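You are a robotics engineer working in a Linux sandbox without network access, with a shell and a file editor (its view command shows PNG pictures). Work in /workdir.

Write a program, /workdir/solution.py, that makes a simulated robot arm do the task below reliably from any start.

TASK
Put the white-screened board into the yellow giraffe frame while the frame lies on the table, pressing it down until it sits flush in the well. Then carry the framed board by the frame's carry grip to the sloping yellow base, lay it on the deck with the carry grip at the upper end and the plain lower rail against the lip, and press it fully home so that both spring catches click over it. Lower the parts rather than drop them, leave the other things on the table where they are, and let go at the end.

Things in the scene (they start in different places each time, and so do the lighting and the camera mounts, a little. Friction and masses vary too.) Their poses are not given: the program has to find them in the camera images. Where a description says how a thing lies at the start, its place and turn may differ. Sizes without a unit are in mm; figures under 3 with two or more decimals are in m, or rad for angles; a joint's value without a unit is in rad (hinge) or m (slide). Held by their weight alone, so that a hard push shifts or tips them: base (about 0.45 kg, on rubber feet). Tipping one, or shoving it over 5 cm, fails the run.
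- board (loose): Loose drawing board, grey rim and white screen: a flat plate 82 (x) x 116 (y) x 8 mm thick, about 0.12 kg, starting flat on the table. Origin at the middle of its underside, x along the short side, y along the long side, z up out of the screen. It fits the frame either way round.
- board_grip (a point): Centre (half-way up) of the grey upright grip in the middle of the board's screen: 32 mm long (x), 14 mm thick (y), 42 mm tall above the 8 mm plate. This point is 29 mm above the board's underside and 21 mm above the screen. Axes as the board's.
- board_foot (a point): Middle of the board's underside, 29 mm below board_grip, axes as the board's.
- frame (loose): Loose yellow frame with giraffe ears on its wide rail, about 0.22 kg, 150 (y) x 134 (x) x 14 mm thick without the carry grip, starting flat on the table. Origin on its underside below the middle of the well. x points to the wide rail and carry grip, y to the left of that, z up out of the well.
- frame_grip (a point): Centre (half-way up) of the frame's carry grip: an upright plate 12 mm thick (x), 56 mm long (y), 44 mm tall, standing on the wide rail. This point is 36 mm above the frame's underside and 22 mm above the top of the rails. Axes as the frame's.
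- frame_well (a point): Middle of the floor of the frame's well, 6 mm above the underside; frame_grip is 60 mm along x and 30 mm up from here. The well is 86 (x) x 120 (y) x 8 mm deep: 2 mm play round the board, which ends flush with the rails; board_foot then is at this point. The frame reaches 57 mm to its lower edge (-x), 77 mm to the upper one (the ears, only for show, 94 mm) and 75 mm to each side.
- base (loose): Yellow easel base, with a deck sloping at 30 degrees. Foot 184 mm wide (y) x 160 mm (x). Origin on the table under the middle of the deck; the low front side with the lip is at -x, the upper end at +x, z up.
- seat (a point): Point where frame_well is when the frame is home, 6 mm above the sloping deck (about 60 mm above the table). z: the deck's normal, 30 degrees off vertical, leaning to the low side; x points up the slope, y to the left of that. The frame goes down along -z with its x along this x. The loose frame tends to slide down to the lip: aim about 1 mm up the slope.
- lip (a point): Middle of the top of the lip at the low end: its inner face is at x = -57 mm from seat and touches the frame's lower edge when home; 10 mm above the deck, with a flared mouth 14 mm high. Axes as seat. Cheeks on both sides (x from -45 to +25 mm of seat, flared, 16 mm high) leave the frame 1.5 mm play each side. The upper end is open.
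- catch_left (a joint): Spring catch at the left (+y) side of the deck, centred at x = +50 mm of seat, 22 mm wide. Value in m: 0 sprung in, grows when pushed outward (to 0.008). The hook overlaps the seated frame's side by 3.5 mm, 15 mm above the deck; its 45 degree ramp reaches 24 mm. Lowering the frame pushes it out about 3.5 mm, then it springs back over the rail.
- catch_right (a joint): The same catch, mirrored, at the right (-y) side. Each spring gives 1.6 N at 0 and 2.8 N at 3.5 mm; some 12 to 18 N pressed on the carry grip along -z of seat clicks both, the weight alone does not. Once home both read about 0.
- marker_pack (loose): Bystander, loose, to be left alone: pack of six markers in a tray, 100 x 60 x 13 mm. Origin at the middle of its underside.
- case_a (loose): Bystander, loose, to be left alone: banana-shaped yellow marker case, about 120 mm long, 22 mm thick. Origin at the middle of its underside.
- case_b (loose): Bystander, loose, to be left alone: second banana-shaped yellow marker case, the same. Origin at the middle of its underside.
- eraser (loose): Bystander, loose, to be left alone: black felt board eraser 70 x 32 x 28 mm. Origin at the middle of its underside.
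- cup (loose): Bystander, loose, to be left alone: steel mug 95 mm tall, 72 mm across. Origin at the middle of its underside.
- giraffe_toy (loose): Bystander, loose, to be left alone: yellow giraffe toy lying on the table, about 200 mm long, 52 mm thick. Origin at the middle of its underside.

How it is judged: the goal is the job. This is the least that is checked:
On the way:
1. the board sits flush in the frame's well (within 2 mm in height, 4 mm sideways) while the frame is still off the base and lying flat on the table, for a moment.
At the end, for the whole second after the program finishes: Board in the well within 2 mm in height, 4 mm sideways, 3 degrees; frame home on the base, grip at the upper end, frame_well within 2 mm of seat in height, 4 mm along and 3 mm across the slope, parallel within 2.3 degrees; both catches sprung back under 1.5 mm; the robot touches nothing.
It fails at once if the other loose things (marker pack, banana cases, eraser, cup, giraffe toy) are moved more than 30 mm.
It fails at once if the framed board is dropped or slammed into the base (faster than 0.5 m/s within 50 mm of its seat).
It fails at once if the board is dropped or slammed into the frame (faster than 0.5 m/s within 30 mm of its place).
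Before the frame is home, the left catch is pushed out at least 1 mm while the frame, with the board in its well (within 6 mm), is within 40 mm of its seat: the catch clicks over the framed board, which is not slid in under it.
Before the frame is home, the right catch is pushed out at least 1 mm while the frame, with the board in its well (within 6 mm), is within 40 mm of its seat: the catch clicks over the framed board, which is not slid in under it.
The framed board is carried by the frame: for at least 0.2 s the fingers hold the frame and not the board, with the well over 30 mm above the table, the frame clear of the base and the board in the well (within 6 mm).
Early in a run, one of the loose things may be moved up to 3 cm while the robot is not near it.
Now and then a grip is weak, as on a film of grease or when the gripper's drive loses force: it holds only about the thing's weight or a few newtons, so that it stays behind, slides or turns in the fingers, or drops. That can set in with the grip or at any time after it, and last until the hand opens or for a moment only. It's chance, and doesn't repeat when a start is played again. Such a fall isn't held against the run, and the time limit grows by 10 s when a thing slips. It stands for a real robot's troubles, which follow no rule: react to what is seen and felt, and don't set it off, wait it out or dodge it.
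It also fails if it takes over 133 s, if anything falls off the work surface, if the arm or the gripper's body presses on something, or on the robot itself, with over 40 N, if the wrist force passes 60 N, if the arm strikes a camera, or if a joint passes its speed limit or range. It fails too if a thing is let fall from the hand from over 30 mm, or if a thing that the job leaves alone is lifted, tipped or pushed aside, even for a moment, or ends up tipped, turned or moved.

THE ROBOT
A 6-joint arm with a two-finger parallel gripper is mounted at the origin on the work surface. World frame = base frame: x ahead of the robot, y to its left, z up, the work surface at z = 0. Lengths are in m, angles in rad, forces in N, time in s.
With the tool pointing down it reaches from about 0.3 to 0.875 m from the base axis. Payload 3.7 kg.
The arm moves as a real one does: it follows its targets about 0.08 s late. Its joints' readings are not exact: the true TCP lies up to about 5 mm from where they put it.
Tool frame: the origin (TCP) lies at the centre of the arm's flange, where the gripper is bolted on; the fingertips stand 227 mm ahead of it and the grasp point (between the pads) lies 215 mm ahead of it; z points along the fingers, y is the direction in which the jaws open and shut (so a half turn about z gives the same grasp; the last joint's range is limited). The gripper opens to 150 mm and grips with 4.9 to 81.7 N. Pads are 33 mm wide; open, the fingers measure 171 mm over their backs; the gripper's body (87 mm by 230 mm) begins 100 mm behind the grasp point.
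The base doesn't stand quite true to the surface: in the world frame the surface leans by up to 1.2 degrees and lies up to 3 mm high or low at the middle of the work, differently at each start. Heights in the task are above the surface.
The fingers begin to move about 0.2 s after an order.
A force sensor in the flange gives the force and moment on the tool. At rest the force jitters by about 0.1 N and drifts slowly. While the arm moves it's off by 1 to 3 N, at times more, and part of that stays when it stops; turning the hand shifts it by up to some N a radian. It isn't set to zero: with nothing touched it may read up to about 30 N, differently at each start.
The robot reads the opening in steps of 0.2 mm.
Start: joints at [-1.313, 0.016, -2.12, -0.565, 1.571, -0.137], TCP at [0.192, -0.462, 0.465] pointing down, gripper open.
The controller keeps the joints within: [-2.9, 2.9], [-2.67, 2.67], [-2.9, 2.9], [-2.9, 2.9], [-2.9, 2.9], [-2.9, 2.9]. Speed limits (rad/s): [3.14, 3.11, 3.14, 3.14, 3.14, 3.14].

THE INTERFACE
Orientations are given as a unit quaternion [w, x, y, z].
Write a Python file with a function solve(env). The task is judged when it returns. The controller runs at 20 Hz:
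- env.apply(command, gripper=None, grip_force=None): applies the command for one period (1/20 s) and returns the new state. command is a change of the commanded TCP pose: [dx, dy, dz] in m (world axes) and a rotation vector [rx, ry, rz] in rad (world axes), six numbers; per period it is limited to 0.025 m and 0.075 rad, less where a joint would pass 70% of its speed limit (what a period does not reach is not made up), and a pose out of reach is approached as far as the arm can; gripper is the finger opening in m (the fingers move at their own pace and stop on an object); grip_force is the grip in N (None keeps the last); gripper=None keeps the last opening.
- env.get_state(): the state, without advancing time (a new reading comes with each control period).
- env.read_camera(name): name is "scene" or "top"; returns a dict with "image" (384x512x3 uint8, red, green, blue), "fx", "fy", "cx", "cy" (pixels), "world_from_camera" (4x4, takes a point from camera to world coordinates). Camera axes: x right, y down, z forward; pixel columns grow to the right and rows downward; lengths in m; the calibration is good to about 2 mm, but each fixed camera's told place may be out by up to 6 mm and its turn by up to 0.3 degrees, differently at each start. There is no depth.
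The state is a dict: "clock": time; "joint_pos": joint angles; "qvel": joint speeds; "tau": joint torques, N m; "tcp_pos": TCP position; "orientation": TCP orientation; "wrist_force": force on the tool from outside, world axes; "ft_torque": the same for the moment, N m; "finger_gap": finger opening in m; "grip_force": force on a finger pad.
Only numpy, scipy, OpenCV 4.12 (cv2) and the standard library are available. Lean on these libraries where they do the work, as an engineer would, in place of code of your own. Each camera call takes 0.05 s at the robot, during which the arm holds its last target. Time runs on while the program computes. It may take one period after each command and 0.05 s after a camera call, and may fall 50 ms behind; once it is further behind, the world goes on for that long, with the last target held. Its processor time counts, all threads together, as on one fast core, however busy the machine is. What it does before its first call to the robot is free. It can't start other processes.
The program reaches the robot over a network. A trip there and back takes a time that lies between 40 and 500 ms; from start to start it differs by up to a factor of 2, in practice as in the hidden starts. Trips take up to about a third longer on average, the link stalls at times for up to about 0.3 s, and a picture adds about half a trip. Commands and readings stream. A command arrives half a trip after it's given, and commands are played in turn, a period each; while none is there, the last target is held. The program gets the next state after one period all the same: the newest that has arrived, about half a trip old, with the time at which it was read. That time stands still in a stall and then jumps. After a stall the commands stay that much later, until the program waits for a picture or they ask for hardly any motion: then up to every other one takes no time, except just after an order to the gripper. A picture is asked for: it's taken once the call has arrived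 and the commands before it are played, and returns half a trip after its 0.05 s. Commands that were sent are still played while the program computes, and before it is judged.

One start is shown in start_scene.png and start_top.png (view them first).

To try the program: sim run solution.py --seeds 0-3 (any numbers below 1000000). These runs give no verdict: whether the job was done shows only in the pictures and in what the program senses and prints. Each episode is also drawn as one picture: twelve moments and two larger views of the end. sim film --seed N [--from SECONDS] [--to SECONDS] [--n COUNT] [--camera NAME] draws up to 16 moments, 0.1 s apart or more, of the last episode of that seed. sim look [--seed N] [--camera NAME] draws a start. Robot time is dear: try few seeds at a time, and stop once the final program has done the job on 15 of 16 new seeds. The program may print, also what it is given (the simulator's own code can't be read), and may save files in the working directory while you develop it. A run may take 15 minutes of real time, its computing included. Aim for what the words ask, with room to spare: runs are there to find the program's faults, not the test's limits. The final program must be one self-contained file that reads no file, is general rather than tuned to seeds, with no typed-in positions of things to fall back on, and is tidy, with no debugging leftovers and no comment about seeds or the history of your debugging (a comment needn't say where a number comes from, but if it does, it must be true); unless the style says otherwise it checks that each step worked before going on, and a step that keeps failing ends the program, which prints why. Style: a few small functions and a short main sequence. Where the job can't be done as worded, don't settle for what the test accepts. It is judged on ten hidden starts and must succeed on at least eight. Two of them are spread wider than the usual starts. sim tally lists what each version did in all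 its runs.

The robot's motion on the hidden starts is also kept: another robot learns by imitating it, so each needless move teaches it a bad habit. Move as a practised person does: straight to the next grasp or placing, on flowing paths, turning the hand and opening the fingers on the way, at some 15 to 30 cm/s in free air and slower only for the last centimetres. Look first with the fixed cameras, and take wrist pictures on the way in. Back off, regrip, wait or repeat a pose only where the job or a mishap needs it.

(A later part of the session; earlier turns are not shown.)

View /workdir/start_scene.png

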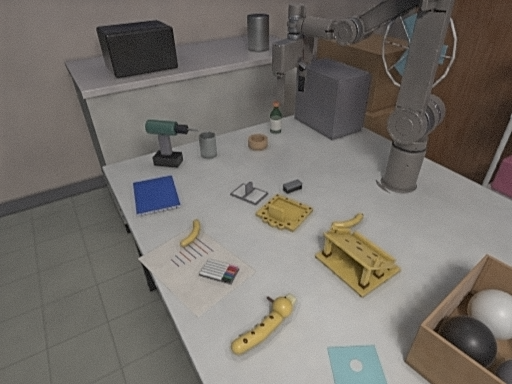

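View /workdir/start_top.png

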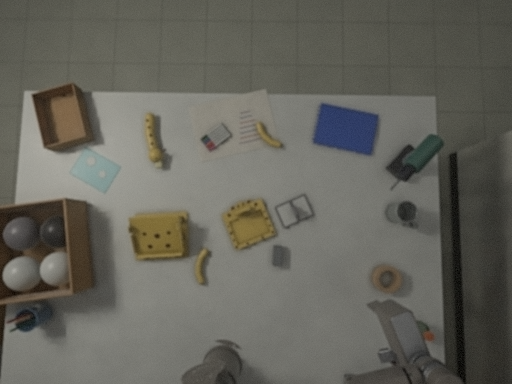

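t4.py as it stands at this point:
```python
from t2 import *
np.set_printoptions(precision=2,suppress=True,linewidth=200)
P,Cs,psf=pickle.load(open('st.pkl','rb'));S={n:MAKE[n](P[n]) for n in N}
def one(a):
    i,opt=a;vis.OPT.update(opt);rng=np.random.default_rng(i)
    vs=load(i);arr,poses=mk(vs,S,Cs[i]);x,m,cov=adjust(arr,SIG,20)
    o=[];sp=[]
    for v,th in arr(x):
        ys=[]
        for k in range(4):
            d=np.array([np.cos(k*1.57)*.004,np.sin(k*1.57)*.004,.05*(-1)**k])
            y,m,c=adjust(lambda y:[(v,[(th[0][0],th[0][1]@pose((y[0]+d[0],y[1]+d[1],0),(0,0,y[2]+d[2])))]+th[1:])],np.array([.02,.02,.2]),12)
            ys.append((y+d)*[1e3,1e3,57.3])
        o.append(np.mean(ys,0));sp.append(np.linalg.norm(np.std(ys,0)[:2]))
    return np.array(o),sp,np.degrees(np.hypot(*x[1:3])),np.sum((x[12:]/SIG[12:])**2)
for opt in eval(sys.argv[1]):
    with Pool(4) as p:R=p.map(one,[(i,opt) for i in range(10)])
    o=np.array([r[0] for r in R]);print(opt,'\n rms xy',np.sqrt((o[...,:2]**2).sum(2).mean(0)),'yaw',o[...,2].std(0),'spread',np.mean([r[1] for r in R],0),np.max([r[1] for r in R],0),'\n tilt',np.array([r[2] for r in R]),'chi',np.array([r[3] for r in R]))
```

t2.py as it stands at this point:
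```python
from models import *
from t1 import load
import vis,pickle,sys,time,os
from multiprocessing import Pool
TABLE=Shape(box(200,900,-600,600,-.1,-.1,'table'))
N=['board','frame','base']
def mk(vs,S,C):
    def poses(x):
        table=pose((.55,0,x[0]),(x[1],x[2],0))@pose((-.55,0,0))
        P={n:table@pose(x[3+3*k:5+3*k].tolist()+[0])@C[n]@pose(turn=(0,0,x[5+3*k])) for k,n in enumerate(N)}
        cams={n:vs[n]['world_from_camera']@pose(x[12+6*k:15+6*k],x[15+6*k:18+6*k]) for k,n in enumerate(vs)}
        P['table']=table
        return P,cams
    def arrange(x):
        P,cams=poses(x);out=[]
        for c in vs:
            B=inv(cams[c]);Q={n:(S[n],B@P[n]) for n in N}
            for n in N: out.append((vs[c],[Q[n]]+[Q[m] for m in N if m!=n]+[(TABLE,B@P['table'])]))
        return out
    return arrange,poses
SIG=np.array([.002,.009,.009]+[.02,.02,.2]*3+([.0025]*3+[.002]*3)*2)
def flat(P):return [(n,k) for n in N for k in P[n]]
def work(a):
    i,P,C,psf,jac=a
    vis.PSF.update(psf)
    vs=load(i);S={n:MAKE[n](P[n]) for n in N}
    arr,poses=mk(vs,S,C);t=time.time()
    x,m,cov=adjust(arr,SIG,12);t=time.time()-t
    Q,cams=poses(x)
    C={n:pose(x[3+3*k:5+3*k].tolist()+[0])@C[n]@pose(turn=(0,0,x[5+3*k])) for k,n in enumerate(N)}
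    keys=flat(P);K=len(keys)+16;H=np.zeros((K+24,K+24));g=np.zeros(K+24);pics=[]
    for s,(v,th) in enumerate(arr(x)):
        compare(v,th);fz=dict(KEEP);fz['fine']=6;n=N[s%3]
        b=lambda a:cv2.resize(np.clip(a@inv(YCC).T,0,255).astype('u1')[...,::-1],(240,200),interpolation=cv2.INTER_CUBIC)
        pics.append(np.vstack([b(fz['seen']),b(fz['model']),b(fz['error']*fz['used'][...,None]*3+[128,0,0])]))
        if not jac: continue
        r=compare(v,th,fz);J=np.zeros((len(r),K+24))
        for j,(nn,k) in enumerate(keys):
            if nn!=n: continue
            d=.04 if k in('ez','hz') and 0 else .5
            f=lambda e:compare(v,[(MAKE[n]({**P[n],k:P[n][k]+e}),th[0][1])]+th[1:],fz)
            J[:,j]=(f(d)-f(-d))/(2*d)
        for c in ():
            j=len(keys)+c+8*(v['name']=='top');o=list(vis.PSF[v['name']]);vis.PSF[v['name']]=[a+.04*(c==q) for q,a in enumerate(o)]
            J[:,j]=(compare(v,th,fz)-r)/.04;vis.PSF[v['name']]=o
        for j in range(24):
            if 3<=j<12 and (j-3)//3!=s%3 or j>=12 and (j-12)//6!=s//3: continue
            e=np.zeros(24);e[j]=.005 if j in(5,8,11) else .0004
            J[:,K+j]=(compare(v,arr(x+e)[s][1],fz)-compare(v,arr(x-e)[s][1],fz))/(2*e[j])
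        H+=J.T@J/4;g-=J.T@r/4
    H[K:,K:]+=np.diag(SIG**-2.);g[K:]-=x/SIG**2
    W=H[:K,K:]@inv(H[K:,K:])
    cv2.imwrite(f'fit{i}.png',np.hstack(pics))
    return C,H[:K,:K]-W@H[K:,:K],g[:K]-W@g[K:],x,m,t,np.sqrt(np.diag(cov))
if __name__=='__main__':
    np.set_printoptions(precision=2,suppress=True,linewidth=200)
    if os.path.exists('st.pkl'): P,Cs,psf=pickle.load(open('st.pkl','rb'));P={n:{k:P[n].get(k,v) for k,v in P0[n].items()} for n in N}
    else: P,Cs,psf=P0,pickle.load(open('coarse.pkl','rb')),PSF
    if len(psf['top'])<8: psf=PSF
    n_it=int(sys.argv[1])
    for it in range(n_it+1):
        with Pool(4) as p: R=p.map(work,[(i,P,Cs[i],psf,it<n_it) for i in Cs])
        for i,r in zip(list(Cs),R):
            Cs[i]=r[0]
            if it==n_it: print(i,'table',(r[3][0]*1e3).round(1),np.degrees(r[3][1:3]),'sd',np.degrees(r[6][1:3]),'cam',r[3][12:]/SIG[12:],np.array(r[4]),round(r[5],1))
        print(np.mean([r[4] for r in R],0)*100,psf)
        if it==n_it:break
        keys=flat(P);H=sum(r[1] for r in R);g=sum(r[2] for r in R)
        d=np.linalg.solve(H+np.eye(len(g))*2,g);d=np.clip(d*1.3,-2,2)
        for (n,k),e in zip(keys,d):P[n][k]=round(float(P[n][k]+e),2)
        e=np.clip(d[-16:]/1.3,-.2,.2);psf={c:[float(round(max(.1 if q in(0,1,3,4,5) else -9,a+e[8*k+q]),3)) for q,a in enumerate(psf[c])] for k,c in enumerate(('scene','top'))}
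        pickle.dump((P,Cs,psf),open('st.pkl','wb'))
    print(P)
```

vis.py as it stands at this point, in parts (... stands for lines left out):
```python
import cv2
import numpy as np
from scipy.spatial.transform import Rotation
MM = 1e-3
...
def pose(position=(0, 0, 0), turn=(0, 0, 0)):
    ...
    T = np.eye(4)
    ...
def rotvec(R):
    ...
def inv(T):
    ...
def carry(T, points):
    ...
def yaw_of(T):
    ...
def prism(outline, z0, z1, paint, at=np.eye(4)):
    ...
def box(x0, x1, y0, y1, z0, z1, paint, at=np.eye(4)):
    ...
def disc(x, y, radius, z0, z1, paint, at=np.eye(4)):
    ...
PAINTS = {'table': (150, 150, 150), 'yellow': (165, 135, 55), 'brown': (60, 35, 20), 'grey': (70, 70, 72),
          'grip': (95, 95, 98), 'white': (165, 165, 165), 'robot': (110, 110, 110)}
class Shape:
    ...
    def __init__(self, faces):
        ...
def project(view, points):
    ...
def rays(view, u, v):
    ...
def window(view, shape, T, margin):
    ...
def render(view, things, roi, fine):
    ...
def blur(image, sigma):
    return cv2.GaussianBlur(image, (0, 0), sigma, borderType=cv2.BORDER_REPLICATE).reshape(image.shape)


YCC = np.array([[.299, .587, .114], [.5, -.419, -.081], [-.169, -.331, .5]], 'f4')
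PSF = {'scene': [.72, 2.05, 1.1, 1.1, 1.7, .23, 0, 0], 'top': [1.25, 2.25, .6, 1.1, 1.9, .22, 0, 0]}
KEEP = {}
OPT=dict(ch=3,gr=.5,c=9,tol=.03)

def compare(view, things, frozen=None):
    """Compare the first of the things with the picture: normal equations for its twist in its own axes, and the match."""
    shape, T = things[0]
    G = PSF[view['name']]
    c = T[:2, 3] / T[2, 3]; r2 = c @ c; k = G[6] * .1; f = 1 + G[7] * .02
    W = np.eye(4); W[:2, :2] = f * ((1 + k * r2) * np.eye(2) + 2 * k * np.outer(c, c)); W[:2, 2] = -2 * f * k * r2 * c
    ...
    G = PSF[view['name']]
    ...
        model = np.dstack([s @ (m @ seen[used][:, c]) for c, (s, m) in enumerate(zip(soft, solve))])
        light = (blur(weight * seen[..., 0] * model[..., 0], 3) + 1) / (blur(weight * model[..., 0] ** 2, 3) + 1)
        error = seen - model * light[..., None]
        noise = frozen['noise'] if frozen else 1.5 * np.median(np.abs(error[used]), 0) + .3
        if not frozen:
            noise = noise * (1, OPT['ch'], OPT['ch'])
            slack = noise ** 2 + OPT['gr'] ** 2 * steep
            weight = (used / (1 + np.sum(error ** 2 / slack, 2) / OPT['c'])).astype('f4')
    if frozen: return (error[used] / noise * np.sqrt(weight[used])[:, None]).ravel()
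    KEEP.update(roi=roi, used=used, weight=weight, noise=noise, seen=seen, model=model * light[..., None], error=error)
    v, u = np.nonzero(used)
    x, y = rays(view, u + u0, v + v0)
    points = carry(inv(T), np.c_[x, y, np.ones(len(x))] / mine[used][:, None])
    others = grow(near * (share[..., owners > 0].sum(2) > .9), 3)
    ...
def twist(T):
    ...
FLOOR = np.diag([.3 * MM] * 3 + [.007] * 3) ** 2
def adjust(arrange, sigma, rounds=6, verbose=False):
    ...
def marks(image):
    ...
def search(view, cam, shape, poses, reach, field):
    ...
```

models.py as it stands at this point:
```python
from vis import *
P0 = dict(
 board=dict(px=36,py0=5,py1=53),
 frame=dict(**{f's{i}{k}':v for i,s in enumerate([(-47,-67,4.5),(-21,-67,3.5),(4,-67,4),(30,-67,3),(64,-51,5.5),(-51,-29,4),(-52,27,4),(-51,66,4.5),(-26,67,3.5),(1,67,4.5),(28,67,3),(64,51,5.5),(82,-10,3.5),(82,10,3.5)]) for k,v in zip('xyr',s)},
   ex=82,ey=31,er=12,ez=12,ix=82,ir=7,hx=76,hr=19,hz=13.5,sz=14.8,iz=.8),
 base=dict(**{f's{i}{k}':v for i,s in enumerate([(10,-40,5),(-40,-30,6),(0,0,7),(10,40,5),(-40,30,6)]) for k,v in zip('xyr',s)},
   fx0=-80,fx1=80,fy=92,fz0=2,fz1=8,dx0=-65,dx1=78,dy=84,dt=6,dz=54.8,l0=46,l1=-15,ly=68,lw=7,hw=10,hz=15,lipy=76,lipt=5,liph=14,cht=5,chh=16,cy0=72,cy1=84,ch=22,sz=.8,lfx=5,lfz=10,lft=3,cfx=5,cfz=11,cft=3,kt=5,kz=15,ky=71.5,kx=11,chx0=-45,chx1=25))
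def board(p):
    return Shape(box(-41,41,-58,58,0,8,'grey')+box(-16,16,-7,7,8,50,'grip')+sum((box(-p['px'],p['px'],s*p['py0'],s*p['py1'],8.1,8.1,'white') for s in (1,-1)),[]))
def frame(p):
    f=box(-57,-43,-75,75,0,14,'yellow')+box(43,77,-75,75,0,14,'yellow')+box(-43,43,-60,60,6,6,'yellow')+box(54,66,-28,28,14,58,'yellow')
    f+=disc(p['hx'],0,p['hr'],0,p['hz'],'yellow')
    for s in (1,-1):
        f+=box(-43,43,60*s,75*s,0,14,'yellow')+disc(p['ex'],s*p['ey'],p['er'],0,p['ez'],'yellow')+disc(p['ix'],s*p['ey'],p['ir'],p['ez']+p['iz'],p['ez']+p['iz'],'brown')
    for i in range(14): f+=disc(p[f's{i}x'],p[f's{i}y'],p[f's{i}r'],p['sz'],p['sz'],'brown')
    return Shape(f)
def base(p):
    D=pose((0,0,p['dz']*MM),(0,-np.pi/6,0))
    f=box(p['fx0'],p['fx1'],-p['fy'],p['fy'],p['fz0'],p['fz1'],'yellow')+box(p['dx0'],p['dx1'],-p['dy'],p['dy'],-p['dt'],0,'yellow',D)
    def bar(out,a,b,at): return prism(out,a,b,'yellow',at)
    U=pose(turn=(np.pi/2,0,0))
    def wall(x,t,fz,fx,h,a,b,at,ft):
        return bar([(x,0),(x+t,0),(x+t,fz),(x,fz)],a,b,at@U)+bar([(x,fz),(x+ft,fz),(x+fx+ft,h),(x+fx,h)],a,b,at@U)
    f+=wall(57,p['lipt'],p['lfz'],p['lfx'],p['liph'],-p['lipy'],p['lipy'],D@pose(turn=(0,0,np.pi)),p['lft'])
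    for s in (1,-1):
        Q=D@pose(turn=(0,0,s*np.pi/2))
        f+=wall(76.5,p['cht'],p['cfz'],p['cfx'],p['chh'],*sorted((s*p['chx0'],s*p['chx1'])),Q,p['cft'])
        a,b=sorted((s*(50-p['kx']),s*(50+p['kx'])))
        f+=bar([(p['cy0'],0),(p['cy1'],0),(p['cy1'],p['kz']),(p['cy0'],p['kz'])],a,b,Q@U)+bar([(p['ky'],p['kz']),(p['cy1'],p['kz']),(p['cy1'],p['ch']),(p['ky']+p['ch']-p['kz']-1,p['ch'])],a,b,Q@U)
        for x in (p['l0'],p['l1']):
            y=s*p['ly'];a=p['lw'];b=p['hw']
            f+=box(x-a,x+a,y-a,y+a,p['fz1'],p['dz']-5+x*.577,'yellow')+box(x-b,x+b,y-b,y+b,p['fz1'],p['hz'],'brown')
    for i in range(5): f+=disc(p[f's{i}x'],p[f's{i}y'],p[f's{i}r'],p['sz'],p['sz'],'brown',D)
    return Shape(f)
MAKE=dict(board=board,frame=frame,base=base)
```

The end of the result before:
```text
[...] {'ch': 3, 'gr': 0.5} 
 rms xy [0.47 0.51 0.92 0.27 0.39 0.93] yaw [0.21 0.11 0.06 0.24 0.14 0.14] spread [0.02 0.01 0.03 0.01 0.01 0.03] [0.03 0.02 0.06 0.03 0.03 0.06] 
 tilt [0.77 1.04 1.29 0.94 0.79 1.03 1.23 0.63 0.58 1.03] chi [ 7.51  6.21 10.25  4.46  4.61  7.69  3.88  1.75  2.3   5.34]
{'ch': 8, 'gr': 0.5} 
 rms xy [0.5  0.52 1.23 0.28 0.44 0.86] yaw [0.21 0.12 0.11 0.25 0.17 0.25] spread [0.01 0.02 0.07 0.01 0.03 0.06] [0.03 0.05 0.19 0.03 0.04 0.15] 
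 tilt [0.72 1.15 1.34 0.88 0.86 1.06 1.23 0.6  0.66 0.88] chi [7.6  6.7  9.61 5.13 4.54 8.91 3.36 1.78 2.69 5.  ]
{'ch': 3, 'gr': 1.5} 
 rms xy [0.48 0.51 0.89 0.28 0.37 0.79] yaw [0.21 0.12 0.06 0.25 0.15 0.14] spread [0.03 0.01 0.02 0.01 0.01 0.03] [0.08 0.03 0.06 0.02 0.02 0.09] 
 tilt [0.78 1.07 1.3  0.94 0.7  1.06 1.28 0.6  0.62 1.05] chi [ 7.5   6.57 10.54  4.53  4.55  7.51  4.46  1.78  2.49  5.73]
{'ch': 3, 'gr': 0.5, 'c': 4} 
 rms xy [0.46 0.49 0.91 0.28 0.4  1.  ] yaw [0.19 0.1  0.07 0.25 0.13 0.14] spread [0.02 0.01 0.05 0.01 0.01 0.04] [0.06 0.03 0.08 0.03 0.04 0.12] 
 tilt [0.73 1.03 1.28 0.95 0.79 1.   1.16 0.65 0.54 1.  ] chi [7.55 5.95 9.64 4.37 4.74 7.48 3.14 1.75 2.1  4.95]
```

```bash
cd /workdir; sed -i 's/OPT=dict(ch=3,gr=.5,c=9/OPT=dict(ch=4,gr=1,c=6/' vis.py;  export OMP_NUM_THREADS=1 OPENBLAS_NUM_THREADS=1; python3 - <<'E'
import pickle
P,C,psf=pickle.load(open('st.pkl','rb'));P['base'].update(lft=3,lfz=10,lfx=4,liph=15,kz=16);pickle.dump((P,C,psf),open('st.pkl','wb'))
E
sed -i 's/(240,200)/(330,280)/' t2.py; python3 t2.py 7 | tail -12| cut -c1-2500; python3 t4.py "[{}]";  python3 -c "
import cv2,numpy as np
cv2.imwrite('z.png',np.vstack([cv2.imread(f'fit{i}.png') for i in (5,9)]))"
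```

View /workdir/z.png

```text
0 table 2.3 [0.59 0.16] sd [0.16 0.17] cam [-1.16  1.03 -0.25 -0.77 -0.58  0.22  0.13  1.48  0.6  -1.04  0.34 -0.59] [0.95 0.87 0.89 0.91 0.8  0.92] 1.2
1 table -0.0 [0.06 0.93] sd [0.14 0.18] cam [ 0.88 -0.24 -0.63  0.96  0.97 -0.28  0.76 -0.51  0.6   1.54  0.26  0.09] [0.94 0.86 0.87 0.9  0.88 0.88] 0.4
2 table -1.6 [1.32 0.15] sd [0.13 0.16] cam [-1.55 -1.34 -0.43  0.14 -0.81 -1.   -1.18  1.08  0.24 -0.56  0.96 -0.14] [0.92 0.77 0.86 0.94 0.88 0.86] 0.4
3 table -0.5 [-0.16 -1.16] sd [0.14 0.18] cam [ 0.05 -0.37  0.3   1.08  0.45  1.22 -0.37 -0.31 -0.15 -0.46 -1.54 -0.97] [0.95 0.84 0.87 0.93 0.83 0.91] 0.7
4 table 0.2 [-0.21  0.77] sd [0.14 0.18] cam [-0.2   0.29  0.63 -0.92  0.89  0.84 -0.4  -0.06 -0.47 -0.04 -0.09 -1.39] [0.93 0.88 0.88 0.92 0.83 0.85] 0.4
5 table 0.9 [0.62 0.61] sd [0.14 0.18] cam [ 0.33  0.24  0.12  0.05  1.44  1.58  0.2  -0.24  0.32  0.14 -0.23 -1.81] [0.94 0.86 0.87 0.94 0.83 0.89] 0.6
6 table 0.5 [0.2  1.16] sd [0.15 0.17] cam [ 0.23  0.27  0.96 -0.09  0.54 -0.22 -0.4  -0.55 -0.46  1.41 -0.22 -0.12] [0.91 0.86 0.9  0.94 0.87 0.88] 0.6
7 table 0.6 [ 0.49 -0.23] sd [0.14 0.16] cam [-0.64  0.17  0.41  0.   -0.56  0.07 -0.54  0.43 -0.01 -0.44 -0.42 -0.07] [0.93 0.84 0.88 0.91 0.83 0.92] 0.6
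8 table 0.7 [-0.37  0.33] sd [0.14 0.19] cam [-0.07 -0.55 -0.12  0.7   0.7   0.15 -0.23  0.02  0.98  0.51 -0.35 -0.7 ] [0.93 0.77 0.87 0.91 0.82 0.9 ] 0.3
9 table 0.0 [-0.3   0.76] sd [0.15 0.18] cam [-1.24 -0.06 -0.08  0.53 -0.29  0.23 -0.56  1.1  -0.03 -0.2  -1.01 -0.79] [0.95 0.82 0.84 0.94 0.83 0.86] 0.5
[93.36 83.79 87.25 92.48 84.01 88.73] {'scene': [0.72, 2.05, 1.1, 1.1, 1.7, 0.23, 0.0, 0.0], 'top': [1.25, 2.25, 0.6, 1.1, 1.9, 0.22, 0.0, 0.0]}
{'board': {'px': 35.69, 'py0': 5.03, 'py1': 52.66}, 'frame': {'s0x': -48.01, 's0y': -67.53, 's0r': 4.67, 's1x': -22.07, 's1y': -67.49, 's1r': 3.68, 's2x': 3.78, 's2y': -67.44, 's2r': 4.68, 's3x': 29.81, 's3y': -67.39, 's3r': 3.09, 's4x': 63.8, 's4y': -50.33, 's4r': 5.53, 's5x': -50.18, 's5y': -28.56, 's5r': 4.29, 's6x': -50.42, 's6y': 27.58, 's6r': 4.31, 's7x': -48.17, 's7y': 66.79, 's7r': 4.57, 's8x': -22.31, 's8y': 66.87, 's8r': 3.51, 's9x': 3.59, 's9y': 66.7, 's9r': 4.59, 's10x': 29.37, 's10y': 67.02, 's10r': 2.92, 's11x': 63.77, 's11y': 49.69, 's11r': 5.56, 's12x': 80.98, 's12y': -10.41, 's12r': 3.95, 's13x': 80.75, 's13y': 9.92, 's13r': 3.87, 'ex': 77.61, 'ey': 30.09, 'er': 13.42, 'ez': 12.17, 'ix': 80.46, 'ir': 6.65, 'hx': 70.81, 'hr': 23.63, 'hz': 12.98, 'sz': 15.08, 'iz': 1.86}, 'base': {'s0x': 21.87, 's0y': -37.51, 's0r': 5.85, 's1x': -28.21, 's1y': -27.69, 's1r': 7.51, 's2x': 11.71, 's2y': 2.25, 's2r': 8.34, 's3x': 21.63, 's3y': 42.3, 's3r': 5.68, 's4x': -28.4, 's4y': 32.22, 's4r': 7.56, 'fx0': -70.33, 'fx1': 87.59, 'fy': 91.79, 'fz0': -0.98, 'fz1': 12.1, 'dx0': -64.82, 'dx1': 83.68, 'dy': 83.29, 'dt': 6.45, 'dz': 54.06, 'l0': 60.16, 'l1': 0.2, 'ly': 70.22, 'lw': 7.06, 'hw': 11.1, 'hz': 17.39, 'lipy': 75.55, 'lipt': 4.05, 'liph': 16.16, 'cht': 5.39, 'chh': 16.59, 'cy0': 74.35, 'cy1': 81.78, 'ch': 25.27, 'sz': 1.8, 'lfx': 0.92, 'lfz': 14.39, 'lft': 5.2, 'cfx': 4.59, 'cfz': 9.71, 'cft': 2.27, 'kt': 5.0, 'kz': 16.77, 'ky': 72.14, 'kx': 11.25, 'chx0': -45.68, 'chx1': 25.8}}
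{} 
 rms xy [0.56 0.47 0.83 0.3  0.34 0.58] yaw [0.19 0.11 0.11 0.26 0.15 0.19] spread [0.02 0.01 0.03 0.01 0.02 0.03] [0.03 0.02 0.07 0.02 0.06 0.04] 
 tilt [0.61 0.93 1.33 1.17 0.8  0.87 1.17 0.54 0.5  0.82] chi [7.48 6.82 9.91 6.86 5.2  8.31 4.1  1.77 3.2  5.18]
```

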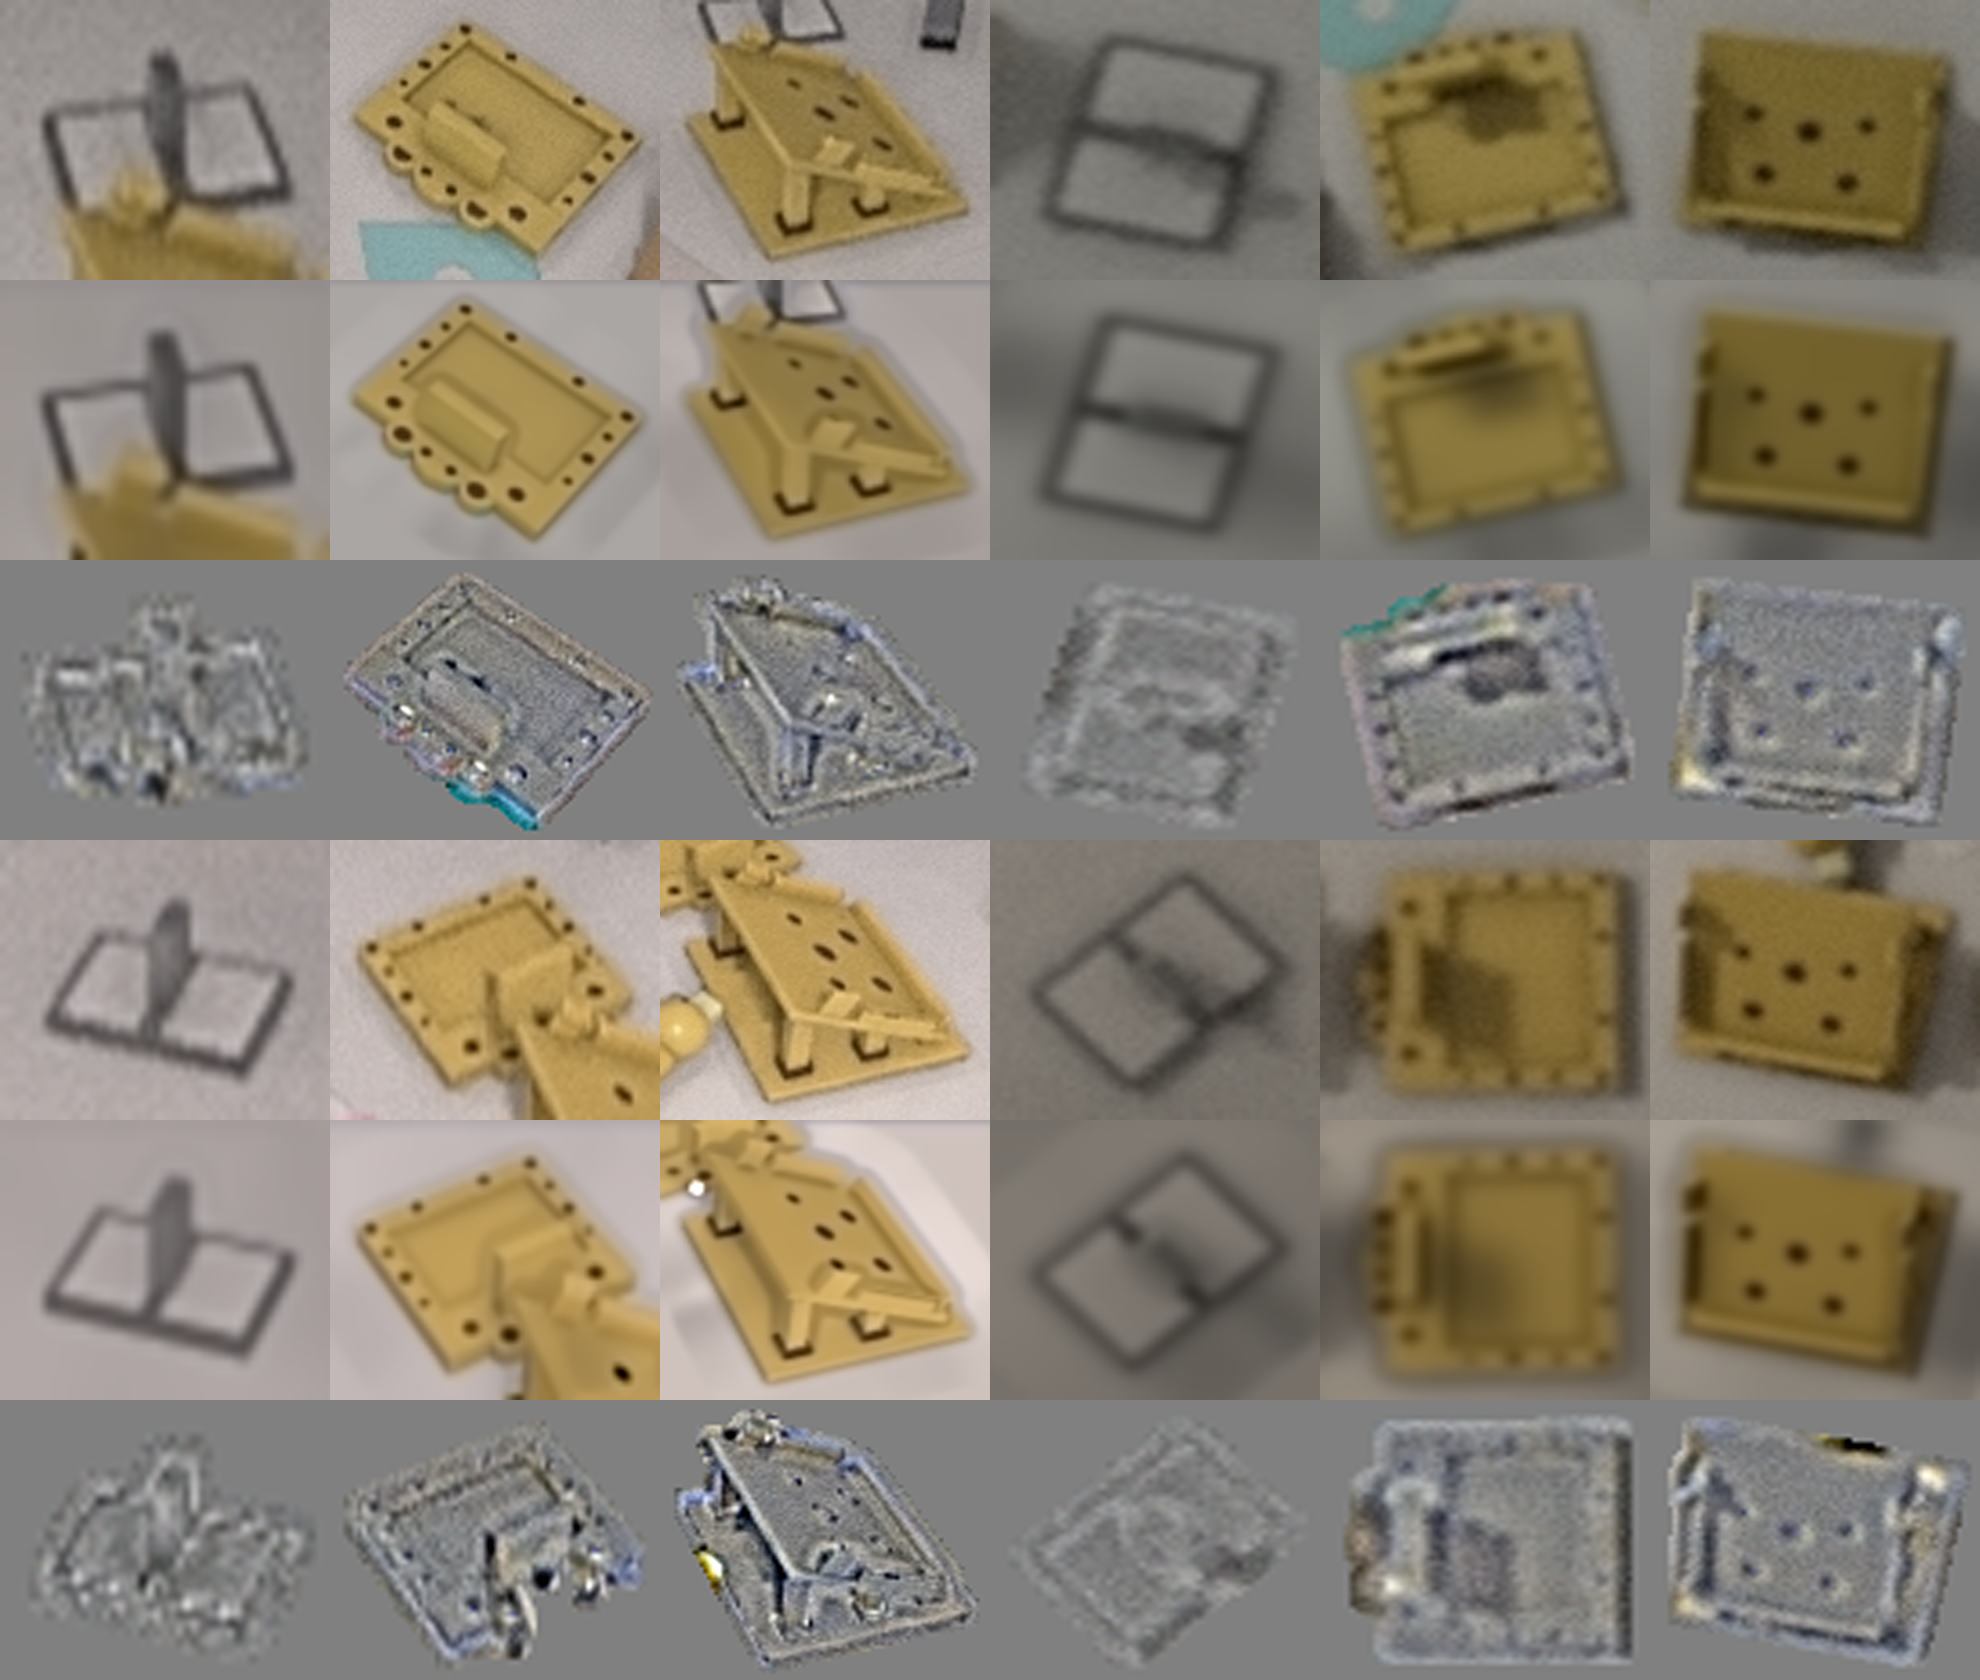

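```bash
cd /workdir; cat > t5.py <<'E'
from t2 import *
P,Cs,psf=pickle.load(open('st.pkl','rb'));S={n:MAKE[n](P[n]) for n in N}
acc={};rows=[]
g=np.arange(-110,110,.5);X,Y=np.meshgrid(-g,-g,indexing='ij')
for i in range(10):
    vs=load(i);arr,poses=mk(vs,S,Cs[i]);x,m,cov=adjust(arr,SIG,12)
    for k,(v,th) in enumerate(arr(x)):
        D=[pose((0,0,.008)),pose((0,0,.014)),pose((0,0,.054),(0,-np.pi/6,0))][k%3]
        uv=project(v,carry(th[0][1]@D,np.dstack([X,Y,0*X])*MM)).astype('f4')
        im=cv2.remap(v['image'][...,::-1],uv[...,0],uv[...,1],cv2.INTER_CUBIC)
        acc.setdefault(k,[]).append(im)
        if k==5: rows.append(im)
t=[cv2.convertScaleAbs(np.mean(acc[k],0),alpha=1.4) for k in range(6)]
for a in t+rows: a[::8,220]=(255,0,0);a[220,::8]=(255,0,0);a[::8,220-153]=a[::8,220+153]=(0,0,255);a[220+114,::8]=(0,0,255)
cv2.imwrite('z.png',np.vstack([np.hstack(t[1:3]+t[4:]),np.hstack(rows[:4]),np.hstack(rows[4:8])]))
E
export OMP_NUM_THREADS=1 OPENBLAS_NUM_THREADS=1; python3 t5.py
```

View /workdir/z.png

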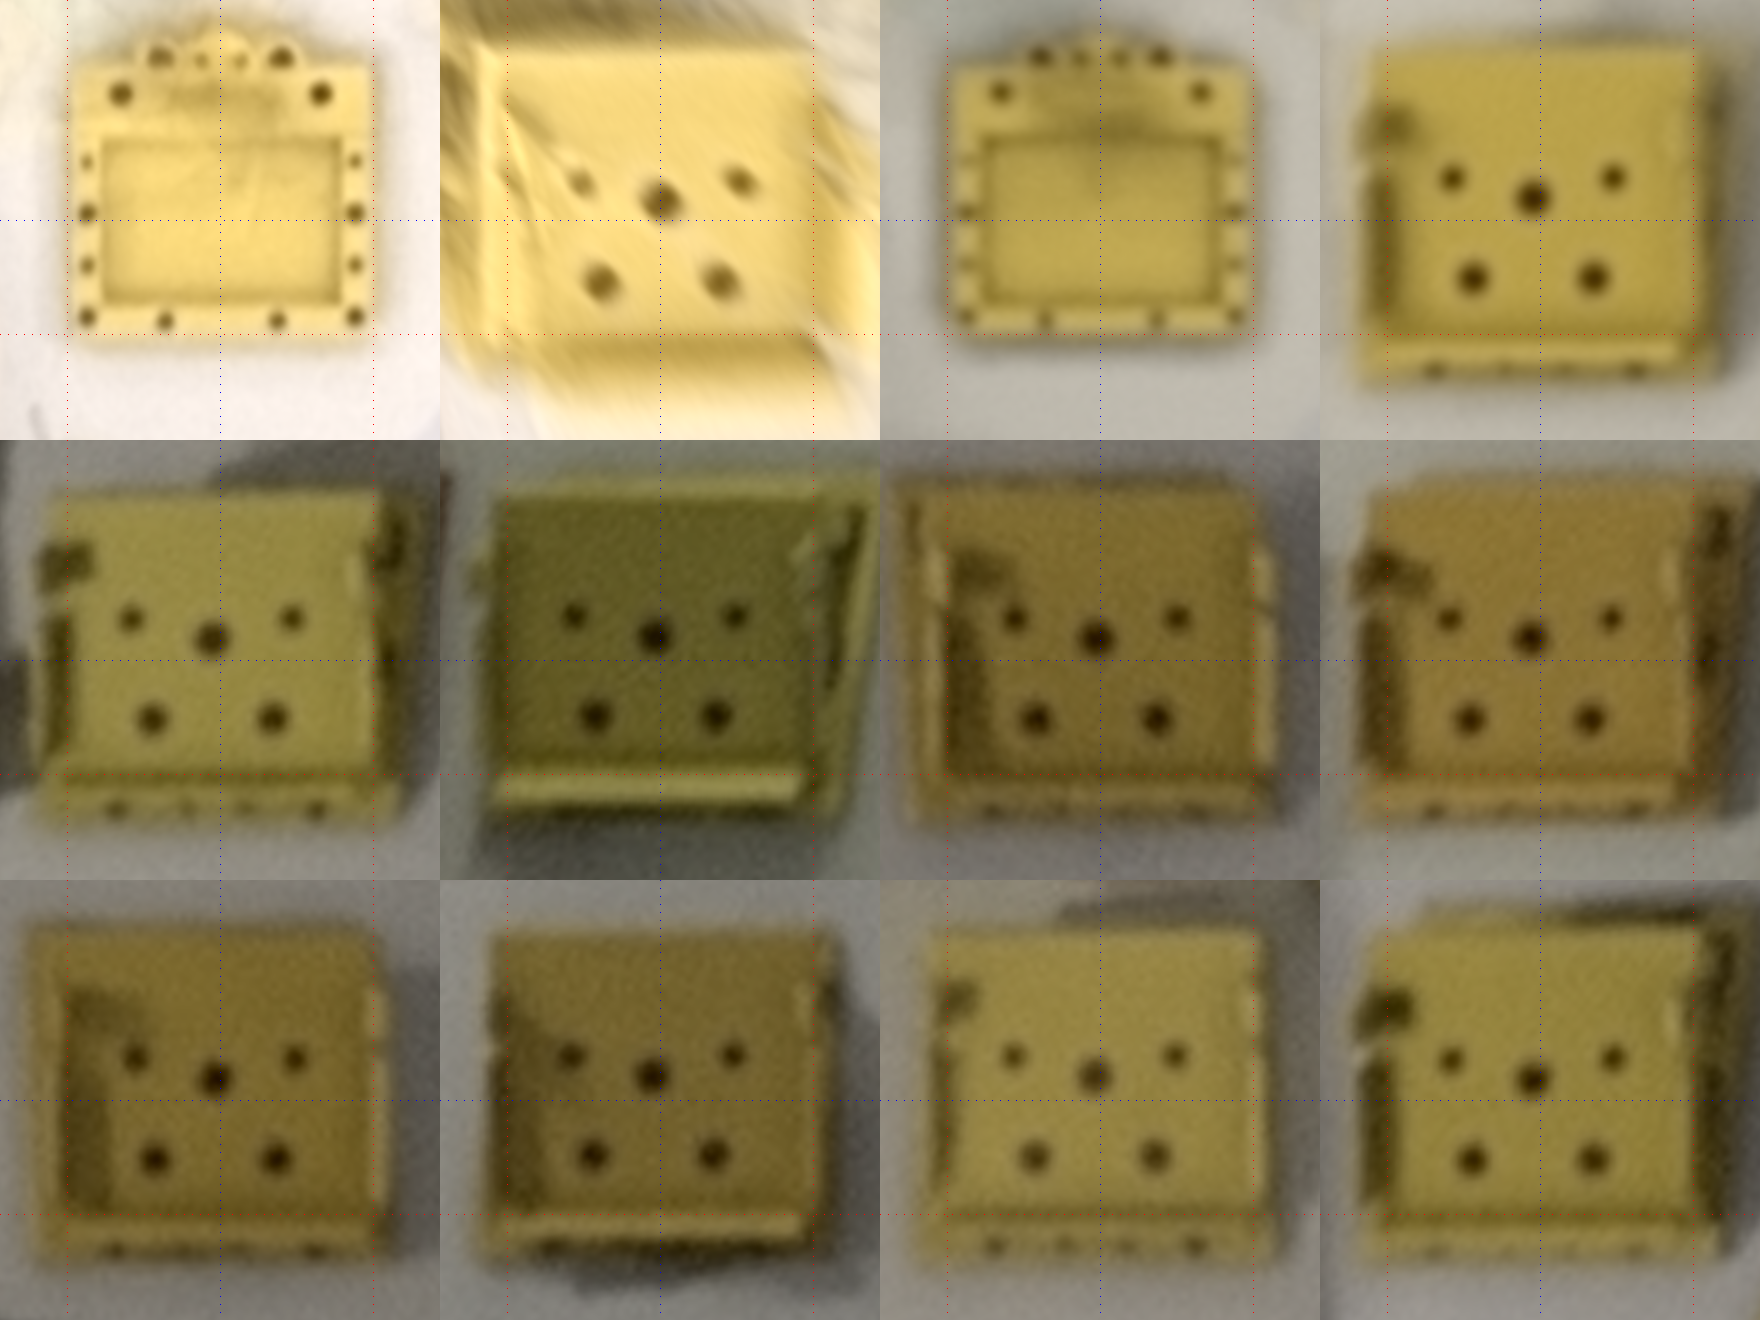

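```bash
cd /workdir; python3 - <<'E'
s=open('models.py').read()
a=s.index(" frame=dict(");b=s.index("   ex=82")
s=s[:a]+" frame=dict(**{f's{i}{k}':v for i,s in enumerate([(-48,67,4.6),(-22,67,3.6),(4,67,4.6),(30,67,3),(64,50,5.5),(-50.3,28,4.3),(81,10,3.9)]) for k,v in zip('xyr',s)},\n"+s[b:]
s=s.replace("for i in range(14): f+=disc(p[f's{i}x'],p[f's{i}y']","for i in range(7):\n      for s in (1,-1): f+=disc(p[f's{i}x'],s*p[f's{i}y']")
s=s.replace("[(10,-40,5),(-40,-30,6),(0,0,7),(10,40,5),(-40,30,6)]","[(21,40,5.7),(-29,30,7.5),(11,0,8.4)]")
s=s.replace("for i in range(5): f+=disc(p[f's{i}x'],p[f's{i}y']","for y in (50,15,-15,-50): f+=disc(p['qx'],y,p['qr'] if abs(y)>20 else p['qr2'],p['fz1']+.3,p['fz1']+.3,'brown')\n    for i,s in ((0,1),(0,-1),(1,1),(1,-1),(2,0)): f+=disc(p[f's{i}x'],s*p[f's{i}y']").replace("ch=22,","ch=22,qx=-64,qr=4.5,qr2=3.5,")
open('models.py','w').write(s)
import pickle
P,C,psf=pickle.load(open('st.pkl','rb'))
for n in ('frame','base'): P[n]={k:v for k,v in P[n].items() if not(k[0]=='s' and k[1].isdigit())}
P['base'].update(lfx=4,lfz=10,lft=3,liph=15,fz0=0,sz=1)
pickle.dump((P,C,psf),open('st.pkl','wb'))
s=open('vis.py').read()
s=s.replace("    steep = ","""    spots = share[..., (paints == 'brown') & (owners == 0)].sum(2)
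    trust = np.where(grow(spots, 3) > .1, 1, OPT['pl']) if spots.any() else 1
    steep = """).replace("weight = (used / (1 +","weight = (used * trust / (1 +").replace("OPT=dict(","OPT=dict(pl=.15,")
open('vis.py','w').write(s)
E
export OMP_NUM_THREADS=1 OPENBLAS_NUM_THREADS=1; python3 t2.py 8 | tail -12| cut -c1-2500; python3 t4.py "[dict(pl=1),dict(pl=.3),dict(pl=.15),dict(pl=.05),dict(pl=.15,ch=1.5),dict(pl=.15,ch=10)]"; python3 t5.py
```

View /workdir/z.png

```text
0 table 2.7 [0.73 0.25] sd [0.16 0.18] cam [-1.12  1.18 -0.3  -0.61 -0.58  0.35  0.27  1.53  0.74 -1.01  0.23 -0.62] [0.95 0.85 0.89 0.91 0.73 0.91] 1.6
1 table 0.0 [-0.03  0.64] sd [0.15 0.19] cam [ 1.08 -0.71 -1.03  0.83  0.77 -0.1   0.9  -0.6   1.26  0.89  0.69  0.26] [0.94 0.85 0.87 0.9  0.82 0.89] 0.8
2 table -1.2 [1.3  0.06] sd [0.14 0.16] cam [-1.39 -1.41 -0.53  0.25 -1.09 -0.92 -1.07  1.    0.57 -0.78  0.89  0.18] [0.92 0.75 0.85 0.94 0.85 0.86] 0.8
3 table -0.5 [ 0.12 -1.19] sd [0.15 0.19] cam [ 0.02 -0.69  0.17  0.81  0.32  0.75 -0.45 -0.3   0.2  -0.52 -0.81 -0.67] [0.95 0.83 0.88 0.93 0.81 0.91] 1.2
4 table 0.7 [-0.31  0.82] sd [0.15 0.2 ] cam [ 0.01  0.51  0.47 -0.61  0.77  1.13 -0.07 -0.08 -0.26 -0.06 -0.45 -1.24] [0.93 0.87 0.88 0.92 0.75 0.86] 0.6
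5 table 0.9 [0.76 0.27] sd [0.15 0.18] cam [ 0.34  0.58  0.33 -0.07  1.31  1.47  0.24 -0.28 -0.09  0.13 -0.29 -1.62] [0.93 0.85 0.88 0.94 0.8  0.9 ] 0.5
6 table 0.1 [0.16 0.72] sd [0.16 0.18] cam [ 0.42 -0.02  1.02 -0.41  0.4  -0.06 -0.49 -0.83 -0.44  0.89  0.02  0.01] [0.91 0.79 0.9  0.94 0.83 0.9 ] 0.7
7 table 0.9 [ 0.55 -0.17] sd [0.14 0.16] cam [-0.58  0.04  0.13  0.1  -0.61  0.01 -0.36  0.5   0.43 -0.51 -0.19  0.05] [0.93 0.83 0.88 0.91 0.8  0.91] 1.2
8 table 0.6 [-0.38  0.18] sd [0.15 0.2 ] cam [ 0.1  -0.58 -0.21  0.58  0.5   0.24 -0.09 -0.1   0.98  0.23 -0.25 -0.45] [0.93 0.68 0.88 0.91 0.79 0.9 ] 0.8
9 table 0.2 [-0.32  0.69] sd [0.15 0.19] cam [-1.09 -0.17 -0.56  0.76 -0.22  0.65 -0.2   1.19  0.49 -0.59 -0.99 -0.95] [0.95 0.81 0.84 0.94 0.76 0.88] 0.8
[93.46 80.9  87.41 92.51 79.5  89.11] {'scene': [0.72, 2.05, 1.1, 1.1, 1.7, 0.23, 0.0, 0.0], 'top': [1.25, 2.25, 0.6, 1.1, 1.9, 0.22, 0.0, 0.0]}
{'board': {'px': 35.74, 'py0': 5.04, 'py1': 52.69}, 'frame': {'s0x': -48.0, 's0y': 67.17, 's0r': 4.72, 's1x': -22.16, 's1y': 67.11, 's1r': 3.72, 's2x': 3.79, 's2y': 67.03, 's2r': 4.68, 's3x': 29.76, 's3y': 67.18, 's3r': 3.09, 's4x': 63.9, 's4y': 50.03, 's4r': 5.62, 's5x': -50.25, 's5y': 28.04, 's5r': 4.29, 's6x': 81.0, 's6y': 10.1, 's6r': 4.02, 'ex': 78.42, 'ey': 30.19, 'er': 12.91, 'ez': 12.49, 'ix': 80.45, 'ir': 6.82, 'hx': 71.4, 'hr': 23.04, 'hz': 12.98, 'sz': 15.13, 'iz': 1.83}, 'base': {'s0x': 20.43, 's0y': 39.97, 's0r': 6.22, 's1x': -29.75, 's1y': 29.94, 's1r': 8.07, 's2x': 10.36, 's2y': 0.0, 's2r': 8.96, 'fx0': -70.21, 'fx1': 87.29, 'fy': 91.17, 'fz0': -1.14, 'fz1': 12.42, 'dx0': -63.71, 'dx1': 83.58, 'dy': 83.84, 'dt': 6.3, 'dz': 55.32, 'l0': 60.49, 'l1': 0.56, 'ly': 70.16, 'lw': 7.04, 'hw': 10.53, 'hz': 19.16, 'lipy': 75.74, 'lipt': 4.93, 'liph': 15.61, 'cht': 6.88, 'chh': 15.85, 'cy0': 74.83, 'cy1': 82.05, 'ch': 24.61, 'qx': -64.32, 'qr': 6.42, 'qr2': 4.81, 'sz': 0.38, 'lfx': 2.5, 'lfz': 12.2, 'lft': 5.01, 'cfx': 2.84, 'cfz': 11.06, 'cft': 4.43, 'kt': 5.0, 'kz':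 18.36, 'ky': 72.43, 'kx': 11.49, 'chx0': -44.66, 'chx1': 26.22}}
{'pl': 1} 
 rms xy [0.53 0.46 0.8  0.29 0.38 0.68] yaw [0.18 0.12 0.09 0.26 0.15 0.2 ] spread [0.01 0.01 0.03 0.01 0.02 0.05] [0.04 0.02 0.07 0.02 0.08 0.09] 
 tilt [0.63 0.92 1.32 1.12 0.8  0.87 0.97 0.51 0.54 0.85] chi [ 7.61  7.26 10.05  5.69  6.05  7.34  4.07  1.66  3.52  5.63]
{'pl': 0.3} 
 rms xy [0.35 0.28 0.5  0.19 0.24 0.33] yaw [0.19 0.11 0.09 0.25 0.1  0.17] spread [0.02 0.02 0.04 0.01 0.02 0.03] [0.02 0.05 0.15 0.02 0.04 0.05] 
 tilt [0.73 0.74 1.31 1.15 0.86 0.81 0.81 0.54 0.46 0.78] chi [ 7.78  7.68 10.12  3.86  4.93  7.24  3.43  1.6   2.74  6.09]
{'pl': 0.15} 
 rms xy [0.3  0.25 0.4  0.16 0.18 0.29] yaw [0.19 0.1  0.12 0.25 0.1  0.16] spread [0.01 0.02 0.04 0.01 0.02 0.03] [0.03 0.12 0.2  0.02 0.02 0.05] 
 tilt [0.78 0.64 1.3  1.19 0.88 0.8  0.74 0.57 0.42 0.76] chi [ 7.94  8.12 10.21  3.56  4.56  7.34  3.47  1.6   2.33  6.52]
{'pl': 0.05} 
 rms xy [0.26 0.2  0.32 0.13 0.17 0.27] yaw [0.18 0.09 0.17 0.26 0.1  0.16] spread [0.02 0.04 0.03 0.01 0.02 0.04] [0.06 0.15 0.04 0.03 0.04 0.08] 
 tilt [0.81 0.54 1.3  1.19 0.96 0.83 0.69 0.57 0.36 0.78] chi [ 8.11  8.62 10.07  2.77  3.97  6.97  3.32  1.66  1.62  6.89]
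{'pl': 0.15, 'ch': 1.5} 
 rms xy [0.34 0.28 0.34 0.18 0.21 0.24] yaw [0.2  0.08 0.13 0.25 0.09 0.13] spread [0.02 0.01 0.02 0.01 0.01 0.03] [0.03 0.02 0.07 0.01 0.01 0.1 ] 
 tilt [0.81 0.66 1.27 1.17 0.86 0.8  0.69 0.55 0.43 0.91] chi [ 7.74  7.75 10.56  3.55  4.88  5.84  3.31  1.63  2.45  6.31]
{'pl': 0.15, 'ch': 10} 
 rms xy [0.3  0.27 0.41 0.16 0.19 0.3 ] yaw [0.18 0.09 0.12 0.25 0.1  0.18] spread [0.02 0.04 0.06 0.01 0.02 0.03] [0.04 0.14 0.22 0.02 0.04 0.06] 
 tilt [0.76 0.61 1.32 1.18 0.9  0.81 0.75 0.58 0.4  0.74] chi [ 8.09  8.13 10.24  3.54  4.42  7.69  3.58  1.59  2.27  6.6 ]
```

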